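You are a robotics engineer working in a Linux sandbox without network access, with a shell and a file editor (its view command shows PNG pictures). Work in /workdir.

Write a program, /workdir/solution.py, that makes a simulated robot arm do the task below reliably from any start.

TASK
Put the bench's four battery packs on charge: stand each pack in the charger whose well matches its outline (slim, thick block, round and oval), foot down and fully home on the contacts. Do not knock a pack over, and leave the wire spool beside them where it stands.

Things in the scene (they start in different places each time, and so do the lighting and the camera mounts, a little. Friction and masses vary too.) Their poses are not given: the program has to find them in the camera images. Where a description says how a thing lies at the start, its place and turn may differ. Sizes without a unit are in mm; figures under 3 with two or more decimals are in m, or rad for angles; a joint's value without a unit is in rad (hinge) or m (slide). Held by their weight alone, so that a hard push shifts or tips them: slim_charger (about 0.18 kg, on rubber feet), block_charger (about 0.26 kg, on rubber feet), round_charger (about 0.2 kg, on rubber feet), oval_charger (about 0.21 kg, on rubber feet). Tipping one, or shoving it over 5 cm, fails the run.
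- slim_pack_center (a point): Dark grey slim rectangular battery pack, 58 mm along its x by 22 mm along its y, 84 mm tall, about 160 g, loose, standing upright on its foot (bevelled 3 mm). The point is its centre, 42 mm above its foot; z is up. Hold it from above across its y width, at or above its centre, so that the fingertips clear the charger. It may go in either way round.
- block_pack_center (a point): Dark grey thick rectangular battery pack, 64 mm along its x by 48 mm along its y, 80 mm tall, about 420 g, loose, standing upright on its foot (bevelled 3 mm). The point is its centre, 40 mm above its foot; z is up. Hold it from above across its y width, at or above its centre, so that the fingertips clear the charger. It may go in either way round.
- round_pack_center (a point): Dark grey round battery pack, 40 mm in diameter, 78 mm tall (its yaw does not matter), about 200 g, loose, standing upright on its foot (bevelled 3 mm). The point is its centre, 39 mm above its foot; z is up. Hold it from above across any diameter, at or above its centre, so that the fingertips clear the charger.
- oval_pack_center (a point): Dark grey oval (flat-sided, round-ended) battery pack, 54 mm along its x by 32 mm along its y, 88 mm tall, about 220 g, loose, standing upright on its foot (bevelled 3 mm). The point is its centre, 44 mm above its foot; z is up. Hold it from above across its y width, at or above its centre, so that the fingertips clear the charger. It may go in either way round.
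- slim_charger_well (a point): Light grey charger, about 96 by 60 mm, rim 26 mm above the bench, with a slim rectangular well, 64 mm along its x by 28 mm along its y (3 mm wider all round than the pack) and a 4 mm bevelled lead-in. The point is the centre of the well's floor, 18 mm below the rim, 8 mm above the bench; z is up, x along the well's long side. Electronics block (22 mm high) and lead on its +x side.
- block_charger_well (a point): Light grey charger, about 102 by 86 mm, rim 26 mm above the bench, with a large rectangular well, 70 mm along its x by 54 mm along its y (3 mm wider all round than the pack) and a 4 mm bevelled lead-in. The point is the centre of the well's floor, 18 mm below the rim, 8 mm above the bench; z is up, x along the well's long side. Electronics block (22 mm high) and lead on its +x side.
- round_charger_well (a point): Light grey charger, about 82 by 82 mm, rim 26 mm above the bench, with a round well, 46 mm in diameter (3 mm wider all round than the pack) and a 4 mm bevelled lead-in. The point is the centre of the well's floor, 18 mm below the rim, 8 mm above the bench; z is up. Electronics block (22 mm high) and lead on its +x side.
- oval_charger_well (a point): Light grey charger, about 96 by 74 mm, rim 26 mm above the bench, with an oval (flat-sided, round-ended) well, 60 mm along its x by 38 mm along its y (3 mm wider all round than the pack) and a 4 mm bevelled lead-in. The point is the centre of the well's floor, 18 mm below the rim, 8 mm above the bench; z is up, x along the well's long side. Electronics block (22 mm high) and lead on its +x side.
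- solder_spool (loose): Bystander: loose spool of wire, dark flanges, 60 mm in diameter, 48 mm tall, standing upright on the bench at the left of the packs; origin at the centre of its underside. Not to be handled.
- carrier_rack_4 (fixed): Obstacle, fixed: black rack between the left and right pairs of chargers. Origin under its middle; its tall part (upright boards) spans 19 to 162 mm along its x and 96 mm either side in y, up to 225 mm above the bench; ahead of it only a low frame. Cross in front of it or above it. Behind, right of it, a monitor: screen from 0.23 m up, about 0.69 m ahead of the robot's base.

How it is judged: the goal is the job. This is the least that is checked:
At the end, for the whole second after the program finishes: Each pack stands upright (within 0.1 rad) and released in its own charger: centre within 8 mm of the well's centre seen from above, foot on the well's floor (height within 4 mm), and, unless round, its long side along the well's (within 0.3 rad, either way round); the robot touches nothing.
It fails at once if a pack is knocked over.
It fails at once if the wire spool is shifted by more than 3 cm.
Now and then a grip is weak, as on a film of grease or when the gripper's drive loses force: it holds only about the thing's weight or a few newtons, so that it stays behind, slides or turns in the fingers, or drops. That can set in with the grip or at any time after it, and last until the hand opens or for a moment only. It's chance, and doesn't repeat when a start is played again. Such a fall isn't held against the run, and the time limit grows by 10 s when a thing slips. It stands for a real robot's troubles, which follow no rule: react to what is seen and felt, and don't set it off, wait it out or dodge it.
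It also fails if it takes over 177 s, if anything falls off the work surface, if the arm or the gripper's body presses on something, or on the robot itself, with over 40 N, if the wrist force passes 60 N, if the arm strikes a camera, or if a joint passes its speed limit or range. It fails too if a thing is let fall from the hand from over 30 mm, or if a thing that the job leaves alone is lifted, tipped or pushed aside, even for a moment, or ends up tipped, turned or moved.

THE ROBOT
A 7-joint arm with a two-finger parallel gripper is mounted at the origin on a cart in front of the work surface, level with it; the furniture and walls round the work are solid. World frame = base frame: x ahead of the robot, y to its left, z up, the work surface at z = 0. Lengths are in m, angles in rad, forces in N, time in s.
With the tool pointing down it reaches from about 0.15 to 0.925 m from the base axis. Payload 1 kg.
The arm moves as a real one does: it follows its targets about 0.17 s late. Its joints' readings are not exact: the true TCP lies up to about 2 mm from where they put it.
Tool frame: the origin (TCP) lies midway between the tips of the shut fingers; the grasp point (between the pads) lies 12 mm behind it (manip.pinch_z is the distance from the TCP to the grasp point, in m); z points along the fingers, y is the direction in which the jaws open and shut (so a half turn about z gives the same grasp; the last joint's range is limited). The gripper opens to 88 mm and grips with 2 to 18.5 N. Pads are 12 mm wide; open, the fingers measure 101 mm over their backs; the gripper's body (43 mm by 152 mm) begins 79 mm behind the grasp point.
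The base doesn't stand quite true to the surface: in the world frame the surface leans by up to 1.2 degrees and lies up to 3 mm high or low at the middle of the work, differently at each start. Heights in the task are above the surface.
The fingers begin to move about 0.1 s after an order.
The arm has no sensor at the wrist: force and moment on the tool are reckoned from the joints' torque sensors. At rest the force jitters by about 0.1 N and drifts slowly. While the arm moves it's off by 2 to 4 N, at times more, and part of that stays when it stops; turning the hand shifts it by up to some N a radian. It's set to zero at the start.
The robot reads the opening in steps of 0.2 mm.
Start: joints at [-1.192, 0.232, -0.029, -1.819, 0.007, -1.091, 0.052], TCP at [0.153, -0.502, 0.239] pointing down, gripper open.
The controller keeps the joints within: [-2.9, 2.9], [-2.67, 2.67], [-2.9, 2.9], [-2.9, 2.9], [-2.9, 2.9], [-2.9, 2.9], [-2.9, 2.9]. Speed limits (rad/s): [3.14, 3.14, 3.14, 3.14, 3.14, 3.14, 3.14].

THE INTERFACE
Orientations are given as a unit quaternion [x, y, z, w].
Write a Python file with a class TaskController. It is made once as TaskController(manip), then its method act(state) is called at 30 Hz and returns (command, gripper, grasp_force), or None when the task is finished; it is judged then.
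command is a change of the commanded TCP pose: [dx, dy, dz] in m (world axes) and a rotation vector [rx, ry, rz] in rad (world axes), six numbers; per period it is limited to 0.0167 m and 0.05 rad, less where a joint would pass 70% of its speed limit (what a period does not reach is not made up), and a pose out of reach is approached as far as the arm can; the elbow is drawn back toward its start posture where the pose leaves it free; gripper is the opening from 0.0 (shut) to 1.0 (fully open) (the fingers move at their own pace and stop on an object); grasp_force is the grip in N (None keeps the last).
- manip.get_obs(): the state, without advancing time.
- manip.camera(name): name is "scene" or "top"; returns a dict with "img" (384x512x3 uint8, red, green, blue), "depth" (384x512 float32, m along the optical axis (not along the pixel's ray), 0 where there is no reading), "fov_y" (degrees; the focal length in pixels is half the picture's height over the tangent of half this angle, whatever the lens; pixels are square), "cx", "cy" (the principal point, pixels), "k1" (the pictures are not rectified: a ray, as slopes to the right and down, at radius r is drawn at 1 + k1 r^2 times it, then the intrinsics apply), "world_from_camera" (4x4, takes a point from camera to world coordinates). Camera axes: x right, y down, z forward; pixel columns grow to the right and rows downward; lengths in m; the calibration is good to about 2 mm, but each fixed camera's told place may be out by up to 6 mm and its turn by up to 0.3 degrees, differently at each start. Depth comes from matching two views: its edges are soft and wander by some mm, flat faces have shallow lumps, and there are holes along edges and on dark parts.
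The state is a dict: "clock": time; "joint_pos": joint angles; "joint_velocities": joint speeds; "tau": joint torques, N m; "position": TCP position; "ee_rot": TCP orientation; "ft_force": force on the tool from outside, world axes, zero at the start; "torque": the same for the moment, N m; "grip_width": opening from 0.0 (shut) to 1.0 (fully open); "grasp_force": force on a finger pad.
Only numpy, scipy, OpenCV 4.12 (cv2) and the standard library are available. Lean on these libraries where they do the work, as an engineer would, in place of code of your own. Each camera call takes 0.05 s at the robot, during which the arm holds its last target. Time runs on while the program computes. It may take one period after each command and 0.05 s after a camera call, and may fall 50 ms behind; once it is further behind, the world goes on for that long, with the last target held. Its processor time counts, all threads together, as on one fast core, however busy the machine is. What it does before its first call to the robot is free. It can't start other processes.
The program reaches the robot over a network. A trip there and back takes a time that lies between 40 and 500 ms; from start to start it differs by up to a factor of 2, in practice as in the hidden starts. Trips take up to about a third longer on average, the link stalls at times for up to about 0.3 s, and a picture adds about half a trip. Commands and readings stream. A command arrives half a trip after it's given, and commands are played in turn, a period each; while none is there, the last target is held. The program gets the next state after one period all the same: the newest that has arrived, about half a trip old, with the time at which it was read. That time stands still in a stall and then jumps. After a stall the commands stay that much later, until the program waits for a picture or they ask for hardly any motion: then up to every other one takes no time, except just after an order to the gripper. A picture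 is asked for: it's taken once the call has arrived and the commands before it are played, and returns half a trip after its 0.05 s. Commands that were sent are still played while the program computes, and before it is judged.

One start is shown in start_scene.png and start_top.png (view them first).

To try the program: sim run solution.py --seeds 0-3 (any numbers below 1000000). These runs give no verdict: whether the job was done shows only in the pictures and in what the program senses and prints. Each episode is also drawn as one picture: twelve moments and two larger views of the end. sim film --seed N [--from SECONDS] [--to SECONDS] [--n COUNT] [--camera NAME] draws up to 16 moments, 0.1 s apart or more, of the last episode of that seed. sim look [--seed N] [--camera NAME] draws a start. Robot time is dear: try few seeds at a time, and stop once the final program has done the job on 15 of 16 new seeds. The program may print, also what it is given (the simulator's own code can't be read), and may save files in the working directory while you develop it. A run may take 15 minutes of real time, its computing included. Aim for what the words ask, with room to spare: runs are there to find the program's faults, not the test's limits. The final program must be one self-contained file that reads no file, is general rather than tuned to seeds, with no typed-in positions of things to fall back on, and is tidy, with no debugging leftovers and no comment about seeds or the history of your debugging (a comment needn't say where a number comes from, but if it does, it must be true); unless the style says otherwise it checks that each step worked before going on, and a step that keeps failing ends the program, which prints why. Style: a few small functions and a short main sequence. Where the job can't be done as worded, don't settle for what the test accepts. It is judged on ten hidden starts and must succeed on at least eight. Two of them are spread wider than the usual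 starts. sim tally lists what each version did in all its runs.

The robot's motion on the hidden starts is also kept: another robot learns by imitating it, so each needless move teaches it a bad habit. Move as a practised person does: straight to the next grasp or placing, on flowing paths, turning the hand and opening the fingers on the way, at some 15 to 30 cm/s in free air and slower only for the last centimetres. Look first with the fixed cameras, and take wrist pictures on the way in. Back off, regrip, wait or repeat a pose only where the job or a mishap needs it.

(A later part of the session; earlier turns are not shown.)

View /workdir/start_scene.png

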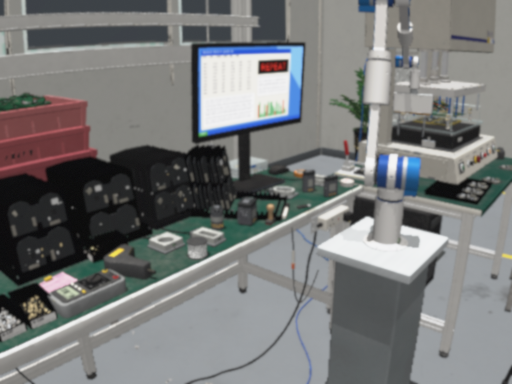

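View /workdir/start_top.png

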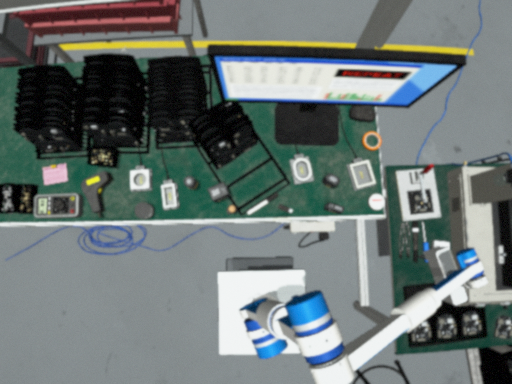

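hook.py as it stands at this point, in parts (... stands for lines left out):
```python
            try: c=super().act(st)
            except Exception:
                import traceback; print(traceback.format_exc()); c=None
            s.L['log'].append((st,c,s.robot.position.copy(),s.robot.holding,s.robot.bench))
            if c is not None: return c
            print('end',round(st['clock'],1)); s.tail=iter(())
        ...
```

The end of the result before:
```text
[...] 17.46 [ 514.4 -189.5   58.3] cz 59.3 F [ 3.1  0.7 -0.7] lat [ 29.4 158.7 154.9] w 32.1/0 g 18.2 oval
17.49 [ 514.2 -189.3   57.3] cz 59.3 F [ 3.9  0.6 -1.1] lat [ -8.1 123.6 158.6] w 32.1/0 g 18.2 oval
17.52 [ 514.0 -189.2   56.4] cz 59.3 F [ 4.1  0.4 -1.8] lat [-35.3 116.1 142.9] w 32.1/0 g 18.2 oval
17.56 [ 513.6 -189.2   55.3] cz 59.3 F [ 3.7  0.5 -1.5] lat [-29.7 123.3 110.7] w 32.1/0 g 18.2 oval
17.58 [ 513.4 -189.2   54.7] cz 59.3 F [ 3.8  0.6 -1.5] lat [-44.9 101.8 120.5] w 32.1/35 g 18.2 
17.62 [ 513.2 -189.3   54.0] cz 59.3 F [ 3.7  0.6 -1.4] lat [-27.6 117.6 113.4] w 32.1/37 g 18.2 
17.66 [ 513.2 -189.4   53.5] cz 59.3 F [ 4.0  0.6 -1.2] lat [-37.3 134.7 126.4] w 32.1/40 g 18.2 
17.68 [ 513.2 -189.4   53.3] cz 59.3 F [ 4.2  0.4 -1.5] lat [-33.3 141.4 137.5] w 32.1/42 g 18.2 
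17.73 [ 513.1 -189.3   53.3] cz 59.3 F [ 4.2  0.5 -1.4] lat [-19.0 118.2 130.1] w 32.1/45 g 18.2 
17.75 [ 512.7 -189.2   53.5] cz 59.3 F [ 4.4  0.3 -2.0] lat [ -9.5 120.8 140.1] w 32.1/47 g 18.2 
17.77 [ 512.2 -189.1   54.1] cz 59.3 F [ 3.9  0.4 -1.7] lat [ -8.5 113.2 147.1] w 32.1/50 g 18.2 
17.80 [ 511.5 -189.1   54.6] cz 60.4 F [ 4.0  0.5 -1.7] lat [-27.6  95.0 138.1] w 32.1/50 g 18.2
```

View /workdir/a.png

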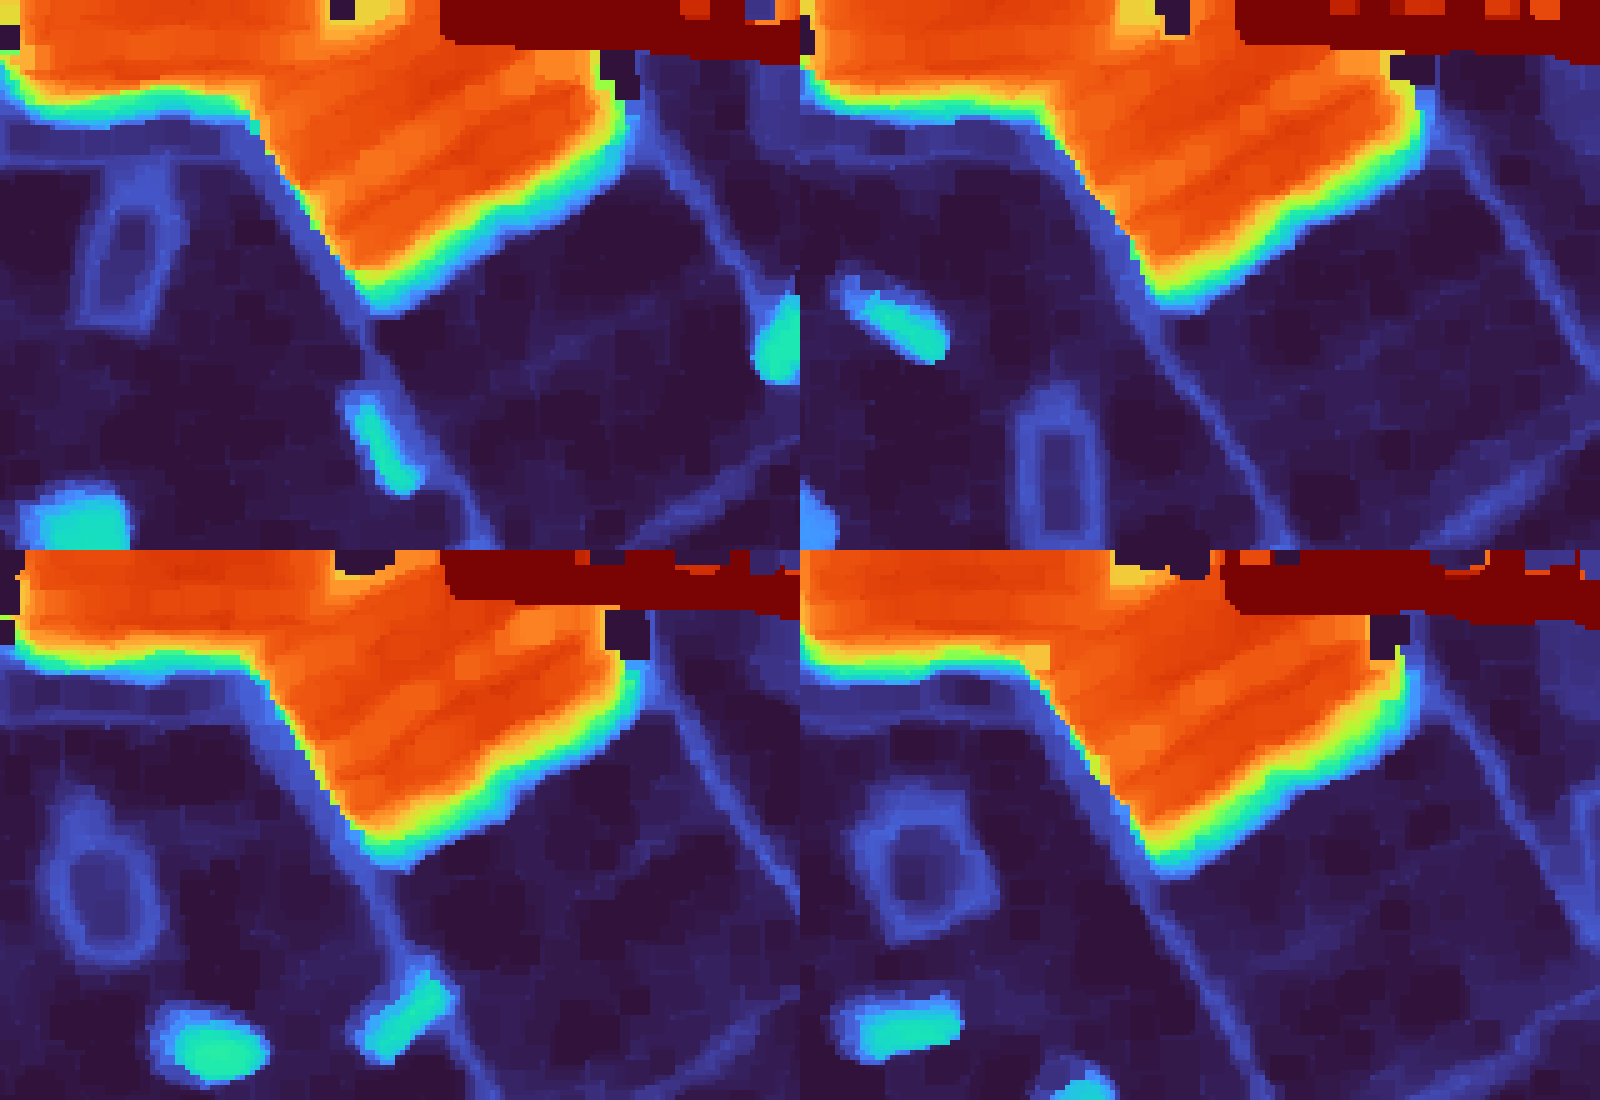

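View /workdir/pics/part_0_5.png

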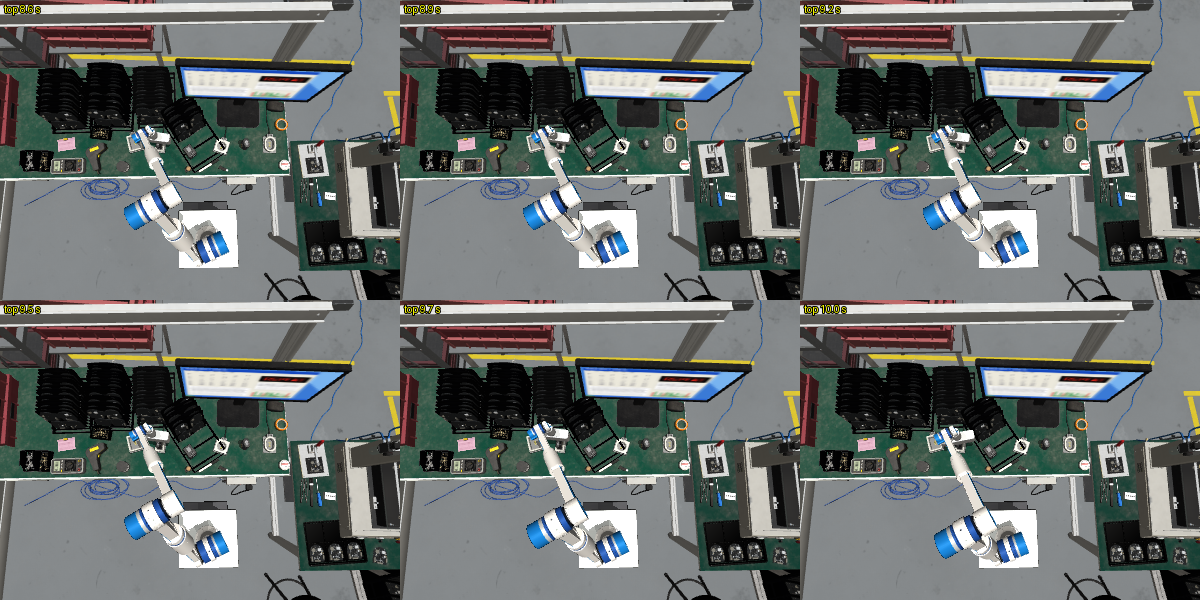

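```bash
cd /workdir; python3 - <<'E'
s=open('solution.py').read()
def sub(a,b):
    global s
    assert s.count(a)==1,a
    s=s.replace(a,b)
def between(a,b,new):
    global s
    i=s.index(a); j=s.index(b,i) if b else len(s)
    s=s[:i]+new+s[j:]
between("RIM, FLOOR =","class Mishap",'''RIM, FLOOR = 0.026, 0.008                       # heights of a well's rim and floor
RACK = 0.23                                     # height kept clear over the racks
AREA = np.array([[0.28, -0.58], [0.72, 0.62]])  # the part of the bench that is searched
CELL = 0.003                                    # grid of the maps over AREA

DT, SPEED, CREEP, ACCEL, TURN_RATE = 1 / 30, 0.28, 0.03, 0.7, 1.4
STROKE, GRIP, FINGER_GAP = 0.088, 18.5, 0.009
SENSOR_BACK = 0.178                             # the moment is given about a point this far behind the TCP
CRUISE = 0.11                                   # least TCP height for moving sideways
SLIDE = 0.04                                    # how much lower a pack may hang after sliding in the fingers
SEATED = 0.006                                  # a stop this close to the expected height is the floor
NUDGES, ROUNDS = 3, 8                           # tries per insertion; fresh looks at the whole bench

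# The wrist cap, as measured in the pictures: a drum on joint 6's axis with a tail toward the elbow.
CAP_BACK, CAP_RADIUS, CAP_TAIL = 0.2875, 0.0202, ((-0.010, -0.024), (0.010, -0.024))
CAP_END, CAP_STRIPE, CAP_ROOT = -0.0777, (-0.0617, -0.0527), -0.0487


''')
between("def sight_wrist","def camera_correction",'''def sight_wrist(view, state):
    """Where the joints put the wrist cap and how far from there the camera sees it; None if unseen."""
    pitch, roll = state["joint_pos"][5:]
    wrist = rigid(Rotation.from_quat(state["ee_rot"]) * Rotation.from_rotvec([0, 0, -roll]), state["position"])
    wrist = wrist @ rigid(Rotation.from_rotvec([0, -pitch, 0]), [0, 0, -CAP_BACK])

    def drum(*stations, arc=np.linspace(0, 2 * np.pi, 20, endpoint=False), tail=()):
        ring = [(CAP_RADIUS * np.sin(a), -CAP_RADIUS * np.cos(a)) for a in arc] + list(tail)
        return apply(wrist, np.array([[x, y, z] for y in stations for x, z in ring]))

    cap, end = drum(CAP_ROOT, CAP_END, tail=CAP_TAIL), drum(CAP_END, tail=CAP_TAIL)
    layers = [cap] + [drum(*CAP_STRIPE, arc=np.linspace(a, a + 0.7, 3)) for a in (0.16, 0.86)]
    if (view.pose[:3, 3] - end.mean(0)) @ wrist[:3, 1] < 0:
        layers.append(end)
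    blue = view.img @ [-0.5, -0.5, 1]
    _, at = view.near(cap, 8)
    core = (blue[at] > max(0.7 * blue[at].max(initial=0), 40)) & view.valid[at]
    if core.sum() < 20:
        return None
    shift = np.median(view.points[at][core], axis=0) - drum(CAP_END + 0.010, arc=[-pitch])[0]
    outward = view.project(end.mean(0)) - view.project(cap.mean(0))
    for _ in range(2):
        pixels, at = view.near(cap + shift, 3)
        free = (pixels - view.project(drum(np.mean(CAP_STRIPE), arc=[-pitch])[0] + shift)) @ outward > 0
        pixels, tint = pixels[free], blue[at][free] / blue[at].max()
        shift[:2], _ = refine(lambda xy: unexplained(
            [np.ones(len(pixels))] + [view.cover(layer + np.r_[xy, shift[2]], pixels) for layer in layers], tint),
            shift[:2], 0.001)
    _, at = view.near(cap + shift, -3)
    x, _, z = apply(np.linalg.inv(wrist), view.points[at][view.valid[at]] - shift).T
    ray = view.pose[:3, 3] - cap.mean(0)
    shift += ray / np.linalg.norm(ray) * np.median(np.hypot(x, z) - CAP_RADIUS)
    return (cap.mean(0), shift) if np.linalg.norm(shift) < 0.025 else None


''')
between("def camera_correction","# ---------------------------------------------------------------- planning",'''def camera_correction(sightings, camera):
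    """The small shift, turn and stretch about the camera that best undo the sighted shifts."""
    def motion(k):
        stretch = 1 + 0.003 * k[6] + 0.002 * k[7] * np.array([1, 1, 0])
        linear = Rotation.from_rotvec(0.003 * k[3:6]).as_matrix() * stretch
        return np.block([[linear, (0.004 * k[:3] + camera - linear @ camera)[:, None]], [0, 0, 0, 1]])

    def misfit(k):
        errors = [(apply(motion(k), at + shift) - at) / [0.0007, 0.0007, 0.0015] for at, shift in sightings]
        return np.concatenate([k] + errors)

    return motion(least_squares(misfit, np.zeros(8)).x)


''')
sub("""        self.height = cv2.medianBlur(np.float32(self.points[..., 2] * self.valid), 3)
""","""        self.height = cv2.medianBlur(np.float32(self.points[..., 2] * self.valid), 3)
        self.green = self.in_area & (self.img[..., 1] > 1.15 * self.img[..., 0] + 3)
""")
sub("""    mat = view.in_area & (view.img[..., 1] > 1.3 * view.img[..., 0] + 3) & (abs(view.height) < 0.04)
    x, y, z = view.points[mat][::5].T""","""    x, y, z = view.points[view.green & (abs(view.height) < 0.04)][::5].T""")
sub("def fit_pack(view, kind, pose, foot):","def fit_pack(view, kind, pose):")
sub("    top = foot + kind.height\n","    top = kind.height\n")
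sub("RIM if foot else 0.002","0.002")
between("def find_packs","def charger_layers",'''def find_packs(view, wells):
    """The packs that are seen standing, told apart by the size and height of their tops.

    Returns their poses, and for each how high its foot is."""
    labels, _ = ndimage.label((view.height > 0.062) & ~ndimage.binary_dilation(view.height > 0.13, iterations=4))
    poses, sizes, feet = [], [], []
    for i, box in enumerate(ndimage.find_objects(labels), 1):
        points = view.points[box][(labels[box] == i) & view.in_area[box]]
        if 50 < len(points) < 450:
            top = np.percentile(points[:, 2], 70)
            points = points[points[:, 2] > top - 0.015, :2]
            spread, axes = np.linalg.eigh(np.cov(points.T))
            poses.append(np.r_[points.mean(0), np.arctan2(axes[1, 1], axes[0, 1])])
            feet.append(FLOOR * any(distance(poses[-1], well) < 0.03 for well in wells.values()))
            sizes.append(np.r_[3.7 * np.sqrt(spread[::-1]), top + 0.002 - feet[-1]])
    wanted = np.array([kind.outline[:2] + (kind.height,) for kind in KINDS.values()])
    error = np.minimum(np.linalg.norm(wanted[:, None] - np.reshape(sizes, (-1, 3)), axis=2), 0.022)
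    found = {list(KINDS)[i]: j for i, j in zip(*linear_sum_assignment(error)) if error[i, j] < 0.022}
    global DBG; DBG = {n: np.r_[sizes[j] - wanted[list(KINDS).index(n)], poses[j][:2] - wells[n][:2]] * 1e3 for n, j in found.items()}
    return ({name: poses[j] if feet[j] else fit_pack(view, KINDS[name], poses[j]) for name, j in found.items()},
            {name: feet[j] and feet[j] + sizes[j][2] - KINDS[name].height for name, j in found.items()})


''')
sub("def grown(",'''def distance(a, b):
    """Distance as seen from above."""
    return np.linalg.norm(np.asarray(a)[..., :2] - b[:2], axis=-1)


def grown(''')
between("def height_map","def hand_points",'''def widened(grid, margin):
    return cv2.dilate(np.float32(grid), cv2.getStructuringElement(cv2.MORPH_ELLIPSE, (2 * round(margin / CELL) + 1,) * 2))


class Bench:
    """What one top view shows: the wells, the packs, everything else's height, and the bare mat."""

    def __init__(self, view, hand, known_wells):
        self.wells = {**known_wells, **find_chargers(view, known_wells)}
        self.packs, self.feet = find_packs(view, self.wells)
        keep = view.in_area & (abs(view.height - view.points[..., 2]) < 0.01)
        keep &= (distance(view.points, hand) > 0.12) | (view.height < hand[2] - 0.02)
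        for name, pose in self.packs.items():
            keep[view.near(put(prism(KINDS[name].outline, 0, KINDS[name].height + self.feet[name]), pose), 3)[1]] = False
        heights, mat = np.zeros((2, *np.add(cells(AREA[1]), 1)), np.float32)
        np.maximum.at(heights, cells(view.points[keep]), view.points[keep][:, 2])
        mat[cells(view.points[view.green & (abs(view.height) < 0.008)])] = 1
        heights, self.mat = (cv2.morphologyEx(grid, cv2.MORPH_CLOSE, np.ones((3, 3))) for grid in (heights, mat))
        # The racks' boards lean back, but all that lies above their footprint is solid.
        racks = (heights > 0.04) * widened(heights > 0.15, 0.03)
        self.fixed = np.maximum(heights, RACK * widened(racks, 0.009))

    def obstacles(self, without=None, margin=0.015):
        """The height map with the packs drawn in and everything widened by the margin."""
        heights = self.fixed.copy()
        for name in self.packs.keys() - {without}:
            ring = np.column_stack(cells(put(prism(KINDS[name].outline, 0), self.packs[name]))[::-1])
            cv2.fillConvexPoly(heights, cv2.convexHull(ring), KINDS[name].height + self.feet[name])
        return widened(heights, margin)

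    def bare_spot(self, name, hand):
        """The nearest place on the mat with room for the pack and the hand that holds it."""
        bare = (widened(1 - self.mat, 0.036) == 0) & (self.obstacles(name, 0.06) < 0.04) & (self.obstacles(name, 0.09) < 0.12)
        spots = AREA[0] + CELL * np.argwhere(bare)
        if not len(spots):
            raise GiveUp(f"there is no room to put the {name} pack down")
        return spots[distance(spots, hand).argmin()]

    def seated(self, name):
        return distance(self.packs[name], self.wells[name]) < 0.008 and abs(self.feet[name] - FLOOR) < 0.007


''')
sub("def find_chargers(view):\n    \"\"\"Poses of the wells: match","def find_chargers(view, known):\n    \"\"\"Poses of the empty wells: match")
sub("""    return {list(KINDS)[i]: fits[i][j][0] for i, j in pairs}""","""    found = {list(KINDS)[i]: fits[i][j][0] for i, j in pairs if not known or best[tuple(spots[j])] > 0.85}
    return {name: pose for name, pose in found.items() if distance(pose, known.get(name, pose)) < 0.05}""")
sub("max(start[2], 0.11) + steps","max(start[2], CRUISE) + steps")
sub("span = np.linalg.norm(goal[:2] - start[:2])","span = distance(goal, start)")
sub("np.linalg.norm(packs[name][:2] - stop[:2])","distance(packs[name], stop)")
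between("class Robot:","class TaskController",'''class Robot:
    """Moves the hand in the bench frame. Methods that take time are generators of commands."""

    def __init__(self, manip):
        self.manip, self.state = manip, manip.get_obs()
        self.position, self.rotation = np.array(self.state["position"]), Rotation.from_quat(self.state["ee_rot"])
        self.opening = STROKE
        self.sightings, self.seen_bench, self.bench = [], None, None

    def look(self, count=1):
        """Take top pictures with the arm at rest, and refine the camera's calibration with them."""
        shots = [self.manip.camera("top") for _ in range(count)]
        view, self.state = View(shots), self.manip.get_obs()
        if self.seen_bench is None:
            self.seen_bench = bench_frame(view)
        self.sightings += filter(None, [sight_wrist(view, self.state)])
        self.bench = camera_correction(self.sightings, view.pose[:3, 3]) @ self.seen_bench
        return shots

    def pose(self):
        """The commanded hand pose; its yaw is unwrapped about the arm's direction."""
        x, y, z = apply(np.linalg.inv(self.bench), self.position)
        axis = self.bench[:3, :3].T @ self.rotation.apply([1, 0, 0])
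        return np.array([x, y, z, np.arctan2(y, x) + np.angle(complex(*axis[:2]) / complex(x, y))])

    def height(self):
        """The measured height of the TCP."""
        return apply(np.linalg.inv(self.bench), self.state["position"])[2]

    def holds(self, name):
        return abs(self.state["grip_width"] * STROKE - KINDS[name].outline[1]) < 0.005

    def holds_firmly(self, name):
        return self.holds(name) and self.state["grasp_force"] > 0.6 * GRIP

    def step(self, pose=None):
        """One period toward a hand pose, or at rest."""
        command = np.zeros(6)
        if pose is not None:
            rotation = Rotation.from_matrix(self.bench[:3, :3]) * Rotation.from_euler("xz", [np.pi, pose[3]])
            turn = (rotation * self.rotation.inv()).as_rotvec()
            move = apply(self.bench, pose[:3]) - self.position
            command = np.r_[move * 0.016 / max(np.linalg.norm(move), 0.016), turn * 0.049 / max(np.linalg.norm(turn), 0.049)]
            self.position, self.rotation = self.position + command[:3], Rotation.from_rotvec(command[3:]) * self.rotation
        self.state = yield command, self.opening / STROKE, GRIP

    def wait(self, seconds):
        for _ in range(round(seconds / DT)):
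            yield from self.step()

    def follow(self, path, end_speed=0.0, opening=None, proceed=lambda: True):
        """Follow a path, setting the fingers' opening once they have left the start behind.

        Brakes along the path and returns False as soon as proceed() is false."""
        poses = timed(path, end_speed)
        for i, pose in enumerate(poses):
            if opening is not None and distance(pose, path[0]) > 0.01:
                self.opening = opening
            yield from self.step(pose)
            if not proceed():
                for k in i + np.cumsum(np.linspace(0.9, 0.1, 6)):
                    yield from self.step(np.array([np.interp(k, range(len(poses)), column) for column in poses.T]))
                return False
        return True

    def shift(self, offset):
        yield from self.follow(np.linspace(self.pose(), self.pose() + np.r_[offset, 0], 20))

    def move_fingers(self, start, end):
        for self.opening in np.linspace(start, end, int(abs(end - start) / 0.003) + 2)[1:]:
            yield from self.step()


# ---------------------------------------------------------------- the job

def pick(robot, bench, name, hand):
    """Go to the hand pose and grip the pack; the picture that calibrates this spot is taken as the fingers close."""
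    width = KINDS[name].outline[1]
    opening = width + 2 * FINGER_GAP
    points = np.vstack([hand_points(opening), hand_points(robot.opening)])
    yield from robot.follow(plan(robot.pose(), hand, bench.obstacles(), points, 0.012), opening=opening)
    yield from robot.wait(0.1)
    yield from robot.move_fingers(opening, width - 0.004)
    robot.opening = 0
    yield from robot.step()
    robot.look()
    for _ in range(3):
        for _ in range(15):
            if robot.holds_firmly(name):
                return
            yield from robot.step()
        yield from release(robot, name)
        yield from robot.wait(0.2)
        yield from robot.move_fingers(opening, 0)
    raise Mishap(f"no firm grip on the {name} pack")


def release(robot, name):
    width = KINDS[name].outline[1]
    yield from robot.move_fingers(width, width + 2 * FINGER_GAP)


def carry(robot, bench, name, hand, hang, proceed, end_speed=CREEP):
    """Take the held pack, whose foot hangs that far below the TCP, to a hand pose without leaving the bench."""
    start, outline = robot.pose(), KINDS[name].outline
    front = AREA[0, 0] + CELL * np.argmax(bench.mat.mean(1) > 0.3)
    path = plan(start, hand, bench.obstacles(name), hand_points(outline[1], prism(outline, -hang)), 0.02,
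                min(start[0], hand[0], front + 0.06) - 0.003)
    return (yield from robot.follow(path, end_speed, proceed=proceed))


def press(robot, seat, firmness):
    """Lower the held pack until something stops it, then take the pressure off.

    Higher than the seat it takes a force of firmness to count as a stop. Returns the height left
    above the seat, and the force and moment of the contact."""
    pose, readings = robot.pose(), []
    while pose[2] > seat - 0.009:
        pose[2] -= DT * np.clip(3 * (pose[2] - seat), CREEP / 3, CREEP)
        yield from robot.step(pose)
        readings.append(np.r_[robot.state["ft_force"], robot.state["torque"]])
        contact = readings[-1] - np.median(readings, axis=0)
        if contact[2] > (3 if robot.height() - seat < SEATED else firmness):
            break
    pose[2] = robot.height() - 0.001
    yield from robot.step(pose)
    return robot.height() - seat, contact


def nudge(contact, outline, hand):
    """A small step away from where the pack's foot touches, which is found from the contact's moment."""
    lever = SENSOR_BACK + hand[2] - FLOOR
    touch = (np.array([-contact[4], contact[3]]) - lever * contact[:2]) / contact[2]
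    side = put(np.r_[touch, 0], (0, 0, -hand[3]))[:2] / outline[:2] * 2
    return put(np.r_[-0.003 * np.clip(side, -1, 1), 0], (0, 0, hand[3]))


def insert(robot, name, hand):
    """Lower the pack into the well below it; says whether it went home."""
    for _ in range(NUDGES):
        left, contact = yield from press(robot, hand[2], 9)
        print(round(robot.state["clock"], 1), name, "left", round(left * 1e3, 1), contact[:3].round(1))
        if left < SEATED or left > RIM - FLOOR + SEATED or not robot.holds(name):
            break
        yield from robot.wait(0.3)
        if robot.height() - hand[2] > left - 0.003:
            yield from robot.shift(nudge(contact, KINDS[name].outline, hand) + [0, 0, 0.004])
    return left < SEATED and robot.holds(name)


def set_down(robot, bench, name, hang):
    """Stand a pack whose hold is in doubt on the bare mat, to be taken afresh."""
    hand = robot.pose()
    above = np.r_[bench.bare_spot(name, hand), hang + SLIDE, hand[3]]
    if (yield from carry(robot, bench, name, above, hang + SLIDE / 2, lambda: robot.holds(name))):
        yield from press(robot, hang, 3)


def transfer(robot, bench, name):
    """Move one pack to its well."""
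    pack, well, foot = bench.packs[name], bench.wells[name], bench.feet[name]
    hang = KINDS[name].height / 2 + 0.008 - robot.manip.pinch_z
    pick_yaw, place_yaw = choose_turns(name, pack, well, robot.pose(), bench.obstacles(name), hang)
    yield from pick(robot, bench, name, np.r_[pack[:2], foot + hang, pick_yaw])
    hang = robot.height() - foot
    offset = (pack[:2] - robot.pose()[:2]) @ [np.cos(pick_yaw), np.sin(pick_yaw)]
    hand = np.r_[put(np.array([-offset, 0, FLOOR + hang]), (*well[:2], place_yaw)), place_yaw]
    above = hand + [0, 0, RIM - FLOOR + 0.008, 0]
    uncalibrated = min((distance(at, well) for at, _ in robot.sightings), default=1) > 0.35
    done = not foot and (yield from carry(robot, bench, name, above, hang, lambda: robot.holds_firmly(name),
                                          0 if uncalibrated else CREEP))
    if done and uncalibrated:
        yield from robot.wait(0.25)
        robot.look()
        yield from robot.shift((above - robot.pose())[:3] * [1, 1, 0])
    done = done and (yield from insert(robot, name, hand))
    if not done and robot.holds(name):
        yield from set_down(robot, bench, name, hang)
    yield from release(robot, name)
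    if not done:
        raise Mishap(f"the {name} pack slipped or did not go home")
    bench.packs[name], bench.feet[name] = well, FLOOR


def withdraw(robot, bench):
    """Up and back, out of the top camera's way."""
    start = robot.pose()
    goal = np.r_[0.23, start[1], max(start[2], CRUISE), start[3]]
    yield from robot.follow(plan(start, goal, bench.obstacles(), hand_points(robot.opening), 0.02, lift=0))
    yield from robot.wait(0.25)


def job(robot):
    """Look, move the packs that are not seated, and look again until all four are seen home."""
    wells = {}
    for _ in range(ROUNDS):
        shots = robot.look(2)
        bench = Bench(View(shots, robot.seen_bench), robot.pose(), wells)
        wells = bench.wells
        print({n: v.round(0).astype(int).tolist() for n, v in DBG.items()})
        if len(wells) < len(KINDS):
            raise GiveUp(f"no charger found for {sorted(KINDS.keys() - wells.keys())}")
        todo = [name for name in bench.packs if not bench.seated(name)]
        if not todo:
            if len(bench.packs) < len(KINDS):
                raise GiveUp(f"not seen standing anywhere: {sorted(KINDS.keys() - bench.packs.keys())}")
            return
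        try:
            while todo:
                name = next_pack(todo, bench.packs, wells, robot.pose())
                yield from transfer(robot, bench, name)
                todo.remove(name)
        except Mishap as mishap:
            print(round(robot.state["clock"], 1), f"Looking again: {mishap}")
        yield from withdraw(robot, bench)
    raise GiveUp(f"the packs were not all seen home after {ROUNDS} looks")


''')
sub("clearance, least_x=0.0):","clearance, least_x=0.0, lift=0.025):")
sub("goal[2] + 0.025 + steps","goal[2] + lift + steps")
sub('''    raise Mishap(f"no firm grip''','''    yield from release(robot, name)
    raise Mishap(f"no firm grip''')
open('solution.py','w').write(s)
h=open('hook.py').read().replace("s.robot.holding","None")
open('hook.py','w').write(h)
E
mkdir -p starts; cat > dump.py <<'E'
import pickle
class TaskController:
    def __init__(s, m):
        sh=[m.camera('top') for _ in range(2)]; key=round(sh[0]['world_from_camera'][0,3]*1e6); print(key)
        pickle.dump((sh,m.get_obs()),open(f'/workdir/starts/{key}.pkl','wb'))
    def act(s,st): return None
E
sim run dump.py --seeds 100-123 | grep -E "^seed|^    [0-9]" | paste - - | awk '{print $2,$NF}' | tr '\n' ' '
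cat > off.py <<'E'
import solution
from solution import *
import pickle,glob,time
np.set_printoptions(precision=0,suppress=True,linewidth=190)
ims=[]
for f in sorted(glob.glob('starts/*')):
    sh,o=pickle.load(open(f,'rb'))
    v=View(sh); B=bench_frame(v); s=sight_wrist(v,o); v=View(sh,B); b=Bench(v,np.r_[o['position'],-1.3],{}); P,C=b.packs,b.wells
    out=[]
    for n in P:
        h=KINDS[n].height/2-.004; O=b.obstacles(n)
        a,c=choose_turns(n,P[n],C[n],np.array([0,0,0,-1.]),O,h)
        st,go=np.r_[P[n][:2],h,a],np.r_[C[n][:2],h+.034,c]
        path=plan(st,go,O,hand_points(KINDS[n].outline[1],prism(KINDS[n].outline,-h)),.02,min(st[0],go[0],.39)-.003)
        plan(np.r_[o['position'],-1.3],st,b.obstacles(),hand_points(.088),.012)
        Os=[b.obstacles(n,m/1e3) for m in range(0,31,3)]
        free=[max([m*3 for m,O in enumerate(Os) if headroom(O,hand_points(KINDS[n].outline[1]+.018),q[None])[0]>0]+[-1]) for q in (st,go-[0,0,.026,0])]
        out.append(f"{n} {free} {solution.DBG[n][:3]} d{distance(b.bare_spot(n,go),go)*100:.0f}")
    print(f[7:13],len(P),len(C),s[1]*1e3,*out)
    im=cv2.resize(v.img[110:240,80:420,::-1].astype('u1'),None,fx=1.85,fy=1.85,interpolation=cv2.INTER_CUBIC)
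    for j,n in enumerate(KINDS):
        for D,z in((P,KINDS[n].height),(C,RIM)):
            if n in D: cv2.polylines(im,[np.int32(((v.project(put(prism(KINDS[n].outline,z),D[n]))-[80,110]+.5)*1.85-.5)*16)],True,[(0,0,255),(255,0,0),(0,255,255),(255,0,255)][j],1,cv2.LINE_AA,4)
    ims.append(im)
cv2.imwrite('a.png',np.vstack([np.hstack(ims[i:i+3]) for i in range(0,24,3)]))
for f in sorted(glob.glob('runs/*')):
    L=pickle.load(open(f,'rb')); C=find_chargers(View([s[1] for s in L['shots'][:2]],L['seen']),{}); v=View(L['final'],L['seen'])
    find_packs(v,C); print(f,solution.DBG,list(find_chargers(v,C)))
E
OMP_NUM_THREADS=1 python3 off.py
```

View /workdir/a.png

```text
100: 261032 101: 231231 102: 282609 103: 250837 104: 265219 105: 276810 106: 226926 107: 262589 108: 232545 109: 245830 110: 229183 111: 286352 112: 239671 113: 293411 114: 249319 115: 270796 116: 271071 117: 285862 118: 266312 119: 251996 120: 289640 121: 245329 122: 249095 123: 271136 226926 4 4 [-3. -4. -3.] slim [18, 30] [ 7. -4. -2.] d7 block [27, 30] [-2. -8. -1.] d9 round [24, 30] [ -8. -13.  -1.] d8 oval [30, 30] [-7. -9. -1.] d19
229183 4 4 [-9.  1.  2.] slim [30, 30] [-4. -4. -1.] d7 block [30, -1] [-7. -3.  1.] d8 round [30, 30] [-4. -8.  3.] d9 oval [30, 30] [-4.  0. -2.] d9
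231231 4 4 [1. 2. 2.] slim [30, 30] [ 5. -4. -1.] d7 block [30, 21] [-5. -3. -1.] d8 round [27, 30] [ -4. -12.   1.] d8 oval [30, 30] [-9.  0. -0.] d8
232545 4 4 [2. 1. 9.] slim [30, 30] [-2.  0. -3.] d7 block [30, 30] [-6. -5.  0.] d8 round [30, 30] [ -3. -12.  -1.] d9 oval [30, 30] [-4. -8. -1.] d7
239671 4 4 [0. 5. 0.] slim [30, 30] [-2. -3. -0.] d8 block [30, 30] [-5.  1.  1.] d9 round [30, 30] [-10. -13.  -2.] d8 oval [24, 30] [-4. -7.  1.] d8
245329 4 4 [-6. -0.  6.] slim [30, 30] [-4.  0. -2.] d7 block [30, 30] [-2.  2. -0.] d9 round [30, 30] [-5. -9.  1.] d8 oval [30, 30] [-5. -6.  1.] d9
245830 4 4 [-1. -5.  6.] slim [30, 30] [-7.  0. -1.] d7 block [30, 30] [ 1. -3.  1.] d9 round [30, 3] [-4. -9. -1.] d8 oval [30, 30] [-5. -7.  0.] d8
249095 4 4 [-5. -0.  5.] slim [30, 30] [-5. -0. -1.] d9 block [-1, 30] [-4. -1.  1.] d9 round [30, 30] [-4. -7. -1.] d8 oval [30, 30] [-12.  -8.  -1.] d8
249319 4 4 [-7. -3.  2.] slim [21, 30] [-2. -4. -3.] d9 block [30, 30] [ 9. -2. -1.] d9 round [30, 27] [ -2. -14.  -1.] d8 oval [30, 30] [-5. -2. -1.] d9
250837 4 4 [ 1.  7. -8.] slim [30, 30] [-3. -3.  1.] d8 block [-1, 30] [-2. -4.  1.] d9 round [30, 30] [ -4. -12.   2.] d8 oval [30, 30] [-6.  0. -2.] d8
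251996 4 4 [0. 5. 0.] slim [-1, 30] [ 3. -1. -4.] d16 block [30, 30] [ 0. -3. -0.] d9 round [30, 30] [-2. -8. -1.] d9 oval [30, 30] [-13.  -1.  -1.] d8
261032 4 4 [-2. -9. -2.] slim [30, 30] [-2.  2. -0.] d7 block [30, 30] [ 4. -2.  0.] d9 round [30, 30] [-4. -8. -1.] d9 oval [30, 30] [-9.  2. -2.] d9
262589 4 4 [ 0. -2. -0.] slim [30, 30] [ 1.  0. -1.] d27 block [30, 30] [ 4. -2.  0.] d19 round [30, 30] [-3. -7.  0.] d8 oval [9, 30] [-8. -5. -2.] d8
265219 4 4 [-3.  1. -3.] slim [30, 30] [-9. -3. -2.] d7 block [30, 30] [-2. -2.  0.] d8 round [30, 30] [ -6. -12.  -2.] d8 oval [30, 30] [-9. -2. -0.] d8
266312 4 4 [-3.  2.  1.] slim [30, 30] [-5. -0. -0.] d7 block [30, 30] [-5.  1.  3.] d10 round [30, 30] [ -3. -10.   0.] d8 oval [30, 30] [-8. -7.  1.] d8
270796 4 4 [-5.  0. -0.] slim [27, 30] [ 3. -5. -1.] d8 block [30, 30] [-0. -2.  0.] d9 round [30, 30] [-4. -8.  1.] d8 oval [30, 30] [ 0. -3. -4.] d9
271071 4 4 [-3.  5. -1.] slim [30, 27] [ 1. -4. -2.] d7 block [30, 30] [3. 2. 1.] d8 round [30, 30] [-5. -9.  1.] d16 oval [30, 30] [-5. -2. -1.] d8
271136 4 4 [4. 5. 1.] slim [30, 30] [ 1. -5. -1.] d7 block [30, 24] [-2. -7.  2.] d10 round [30, 30] [ -2. -13.   1.] d8 oval [-1, 30] [-7.  1. -3.] d8
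276810 4 4 [ 2.  8. -3.] slim [30, 30] [-1.  3. -3.] d7 block [6, 30] [ 3. -3. -0.] d10 round [30, 30] [-2. -8.  1.] d8 oval [30, 30] [-6. -3. -1.] d8
282609 4 4 [6. 3. 3.] slim [-1, 30] [-6.  1. -2.] d7 block [30, 30] [-1. -3. -0.] d8 round [30, 30] [ -7. -11.   1.] d9 oval [30, 30] [-12.   1.  -1.] d8
285862 4 4 [-3.  5.  4.] slim [27, 30] [-4.  1. -3.] d9 block [30, 30] [1. 0. 1.] d9 round [30, 30] [ -9. -16.   0.] d8 oval [30, 27] [-11.  -3.  -0.] d9
286352 4 4 [-2. -3.  1.] slim [30, 30] [ 0. -2. -1.] d7 block [30, 30] [ 4. -3.  0.] d9 round [15, 30] [  0. -10.  -3.] d8 oval [30, 18] [-3. -7. -2.] d8
289640 4 4 [-1. -5. -1.] slim [21, 30] [ 1. -5. -2.] d7 block [30, 30] [ 6. -2.  2.] d8 round [30, 30] [-4. -9.  0.] d8 oval [30, 30] [ -6. -10.  -1.] d8
293411 4 4 [ 5.  2. -3.] slim [30, 30] [-6.  5. -3.] d9 block [30, 30] [-4.  1. -1.] d16 round [30, 30] [ -2. -13.  -1.] d8 oval [-1, 30] [-8. -7. -2.] d8
runs/r000_299515.pkl {'slim': array([-8.,  5., -0., -2., -1.]), 'block': array([ 3.,  0.,  2., -5.,  2.]), 'round': array([-0., -8.,  1., -4.,  1.]), 'oval': array([-5., -3., -1.,  2.,  4.])} []
runs/r001_277792.pkl {'slim': array([ 3.,  4., -4., -3., -2.]), 'block': array([-3., -0.,  1.,  2.,  3.]), 'round': array([ 1., -9., -0.,  0., -5.]), 'oval': array([-9., -0., -2., -1.,  2.])} []
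runs/r002_251366.pkl {'slim': array([ 0.,  2., -2., -4.,  5.]), 'block': array([-1.,  1.,  1., -3., 11.]), 'round': array([-4., -8.,  0., -4.,  1.]), 'oval': array([-4., -3., -1., -6., -2.])} []
runs/r003_295160.pkl {'slim': array([ 2., -0., -4., -6.,  2.]), 'block': array([ 3.,  6.,  0., -6., -2.]), 'round': array([-7., -9.,  1., -5., -2.]), 'oval': array([-9., -6., -3., -2.,  1.])} []
runs/r004_258513.pkl {'slim': array([-5., -4., -2., -3., -2.]), 'block': array([-1., -0.,  1., -3., -9.]), 'round': array([ -2., -11.,   2.,   2.,   0.]), 'oval': array([-7., -2., -2., -1., -2.])} []
runs/r005_281195.pkl {'slim': array([-1.,  2., -1., -6.,  6.]), 'block': array([ 1.,  6.,  1., -3., -3.]), 'round': array([-2., -8.,  1., -1.,  5.]), 'oval': array([-4.,  1., -1., -2., -3.])} []
runs/r006_265777.pkl {'slim': array([  0.,   5.,  -1., -11.,   7.]), 'block': array([ 3.,  1., -0., -2., -3.]), 'round': array([  -7.,  -11.,    0., -170.,  322.]), 'oval': array([-5.,  2.,  1., -8., -4.])} ['round']
```

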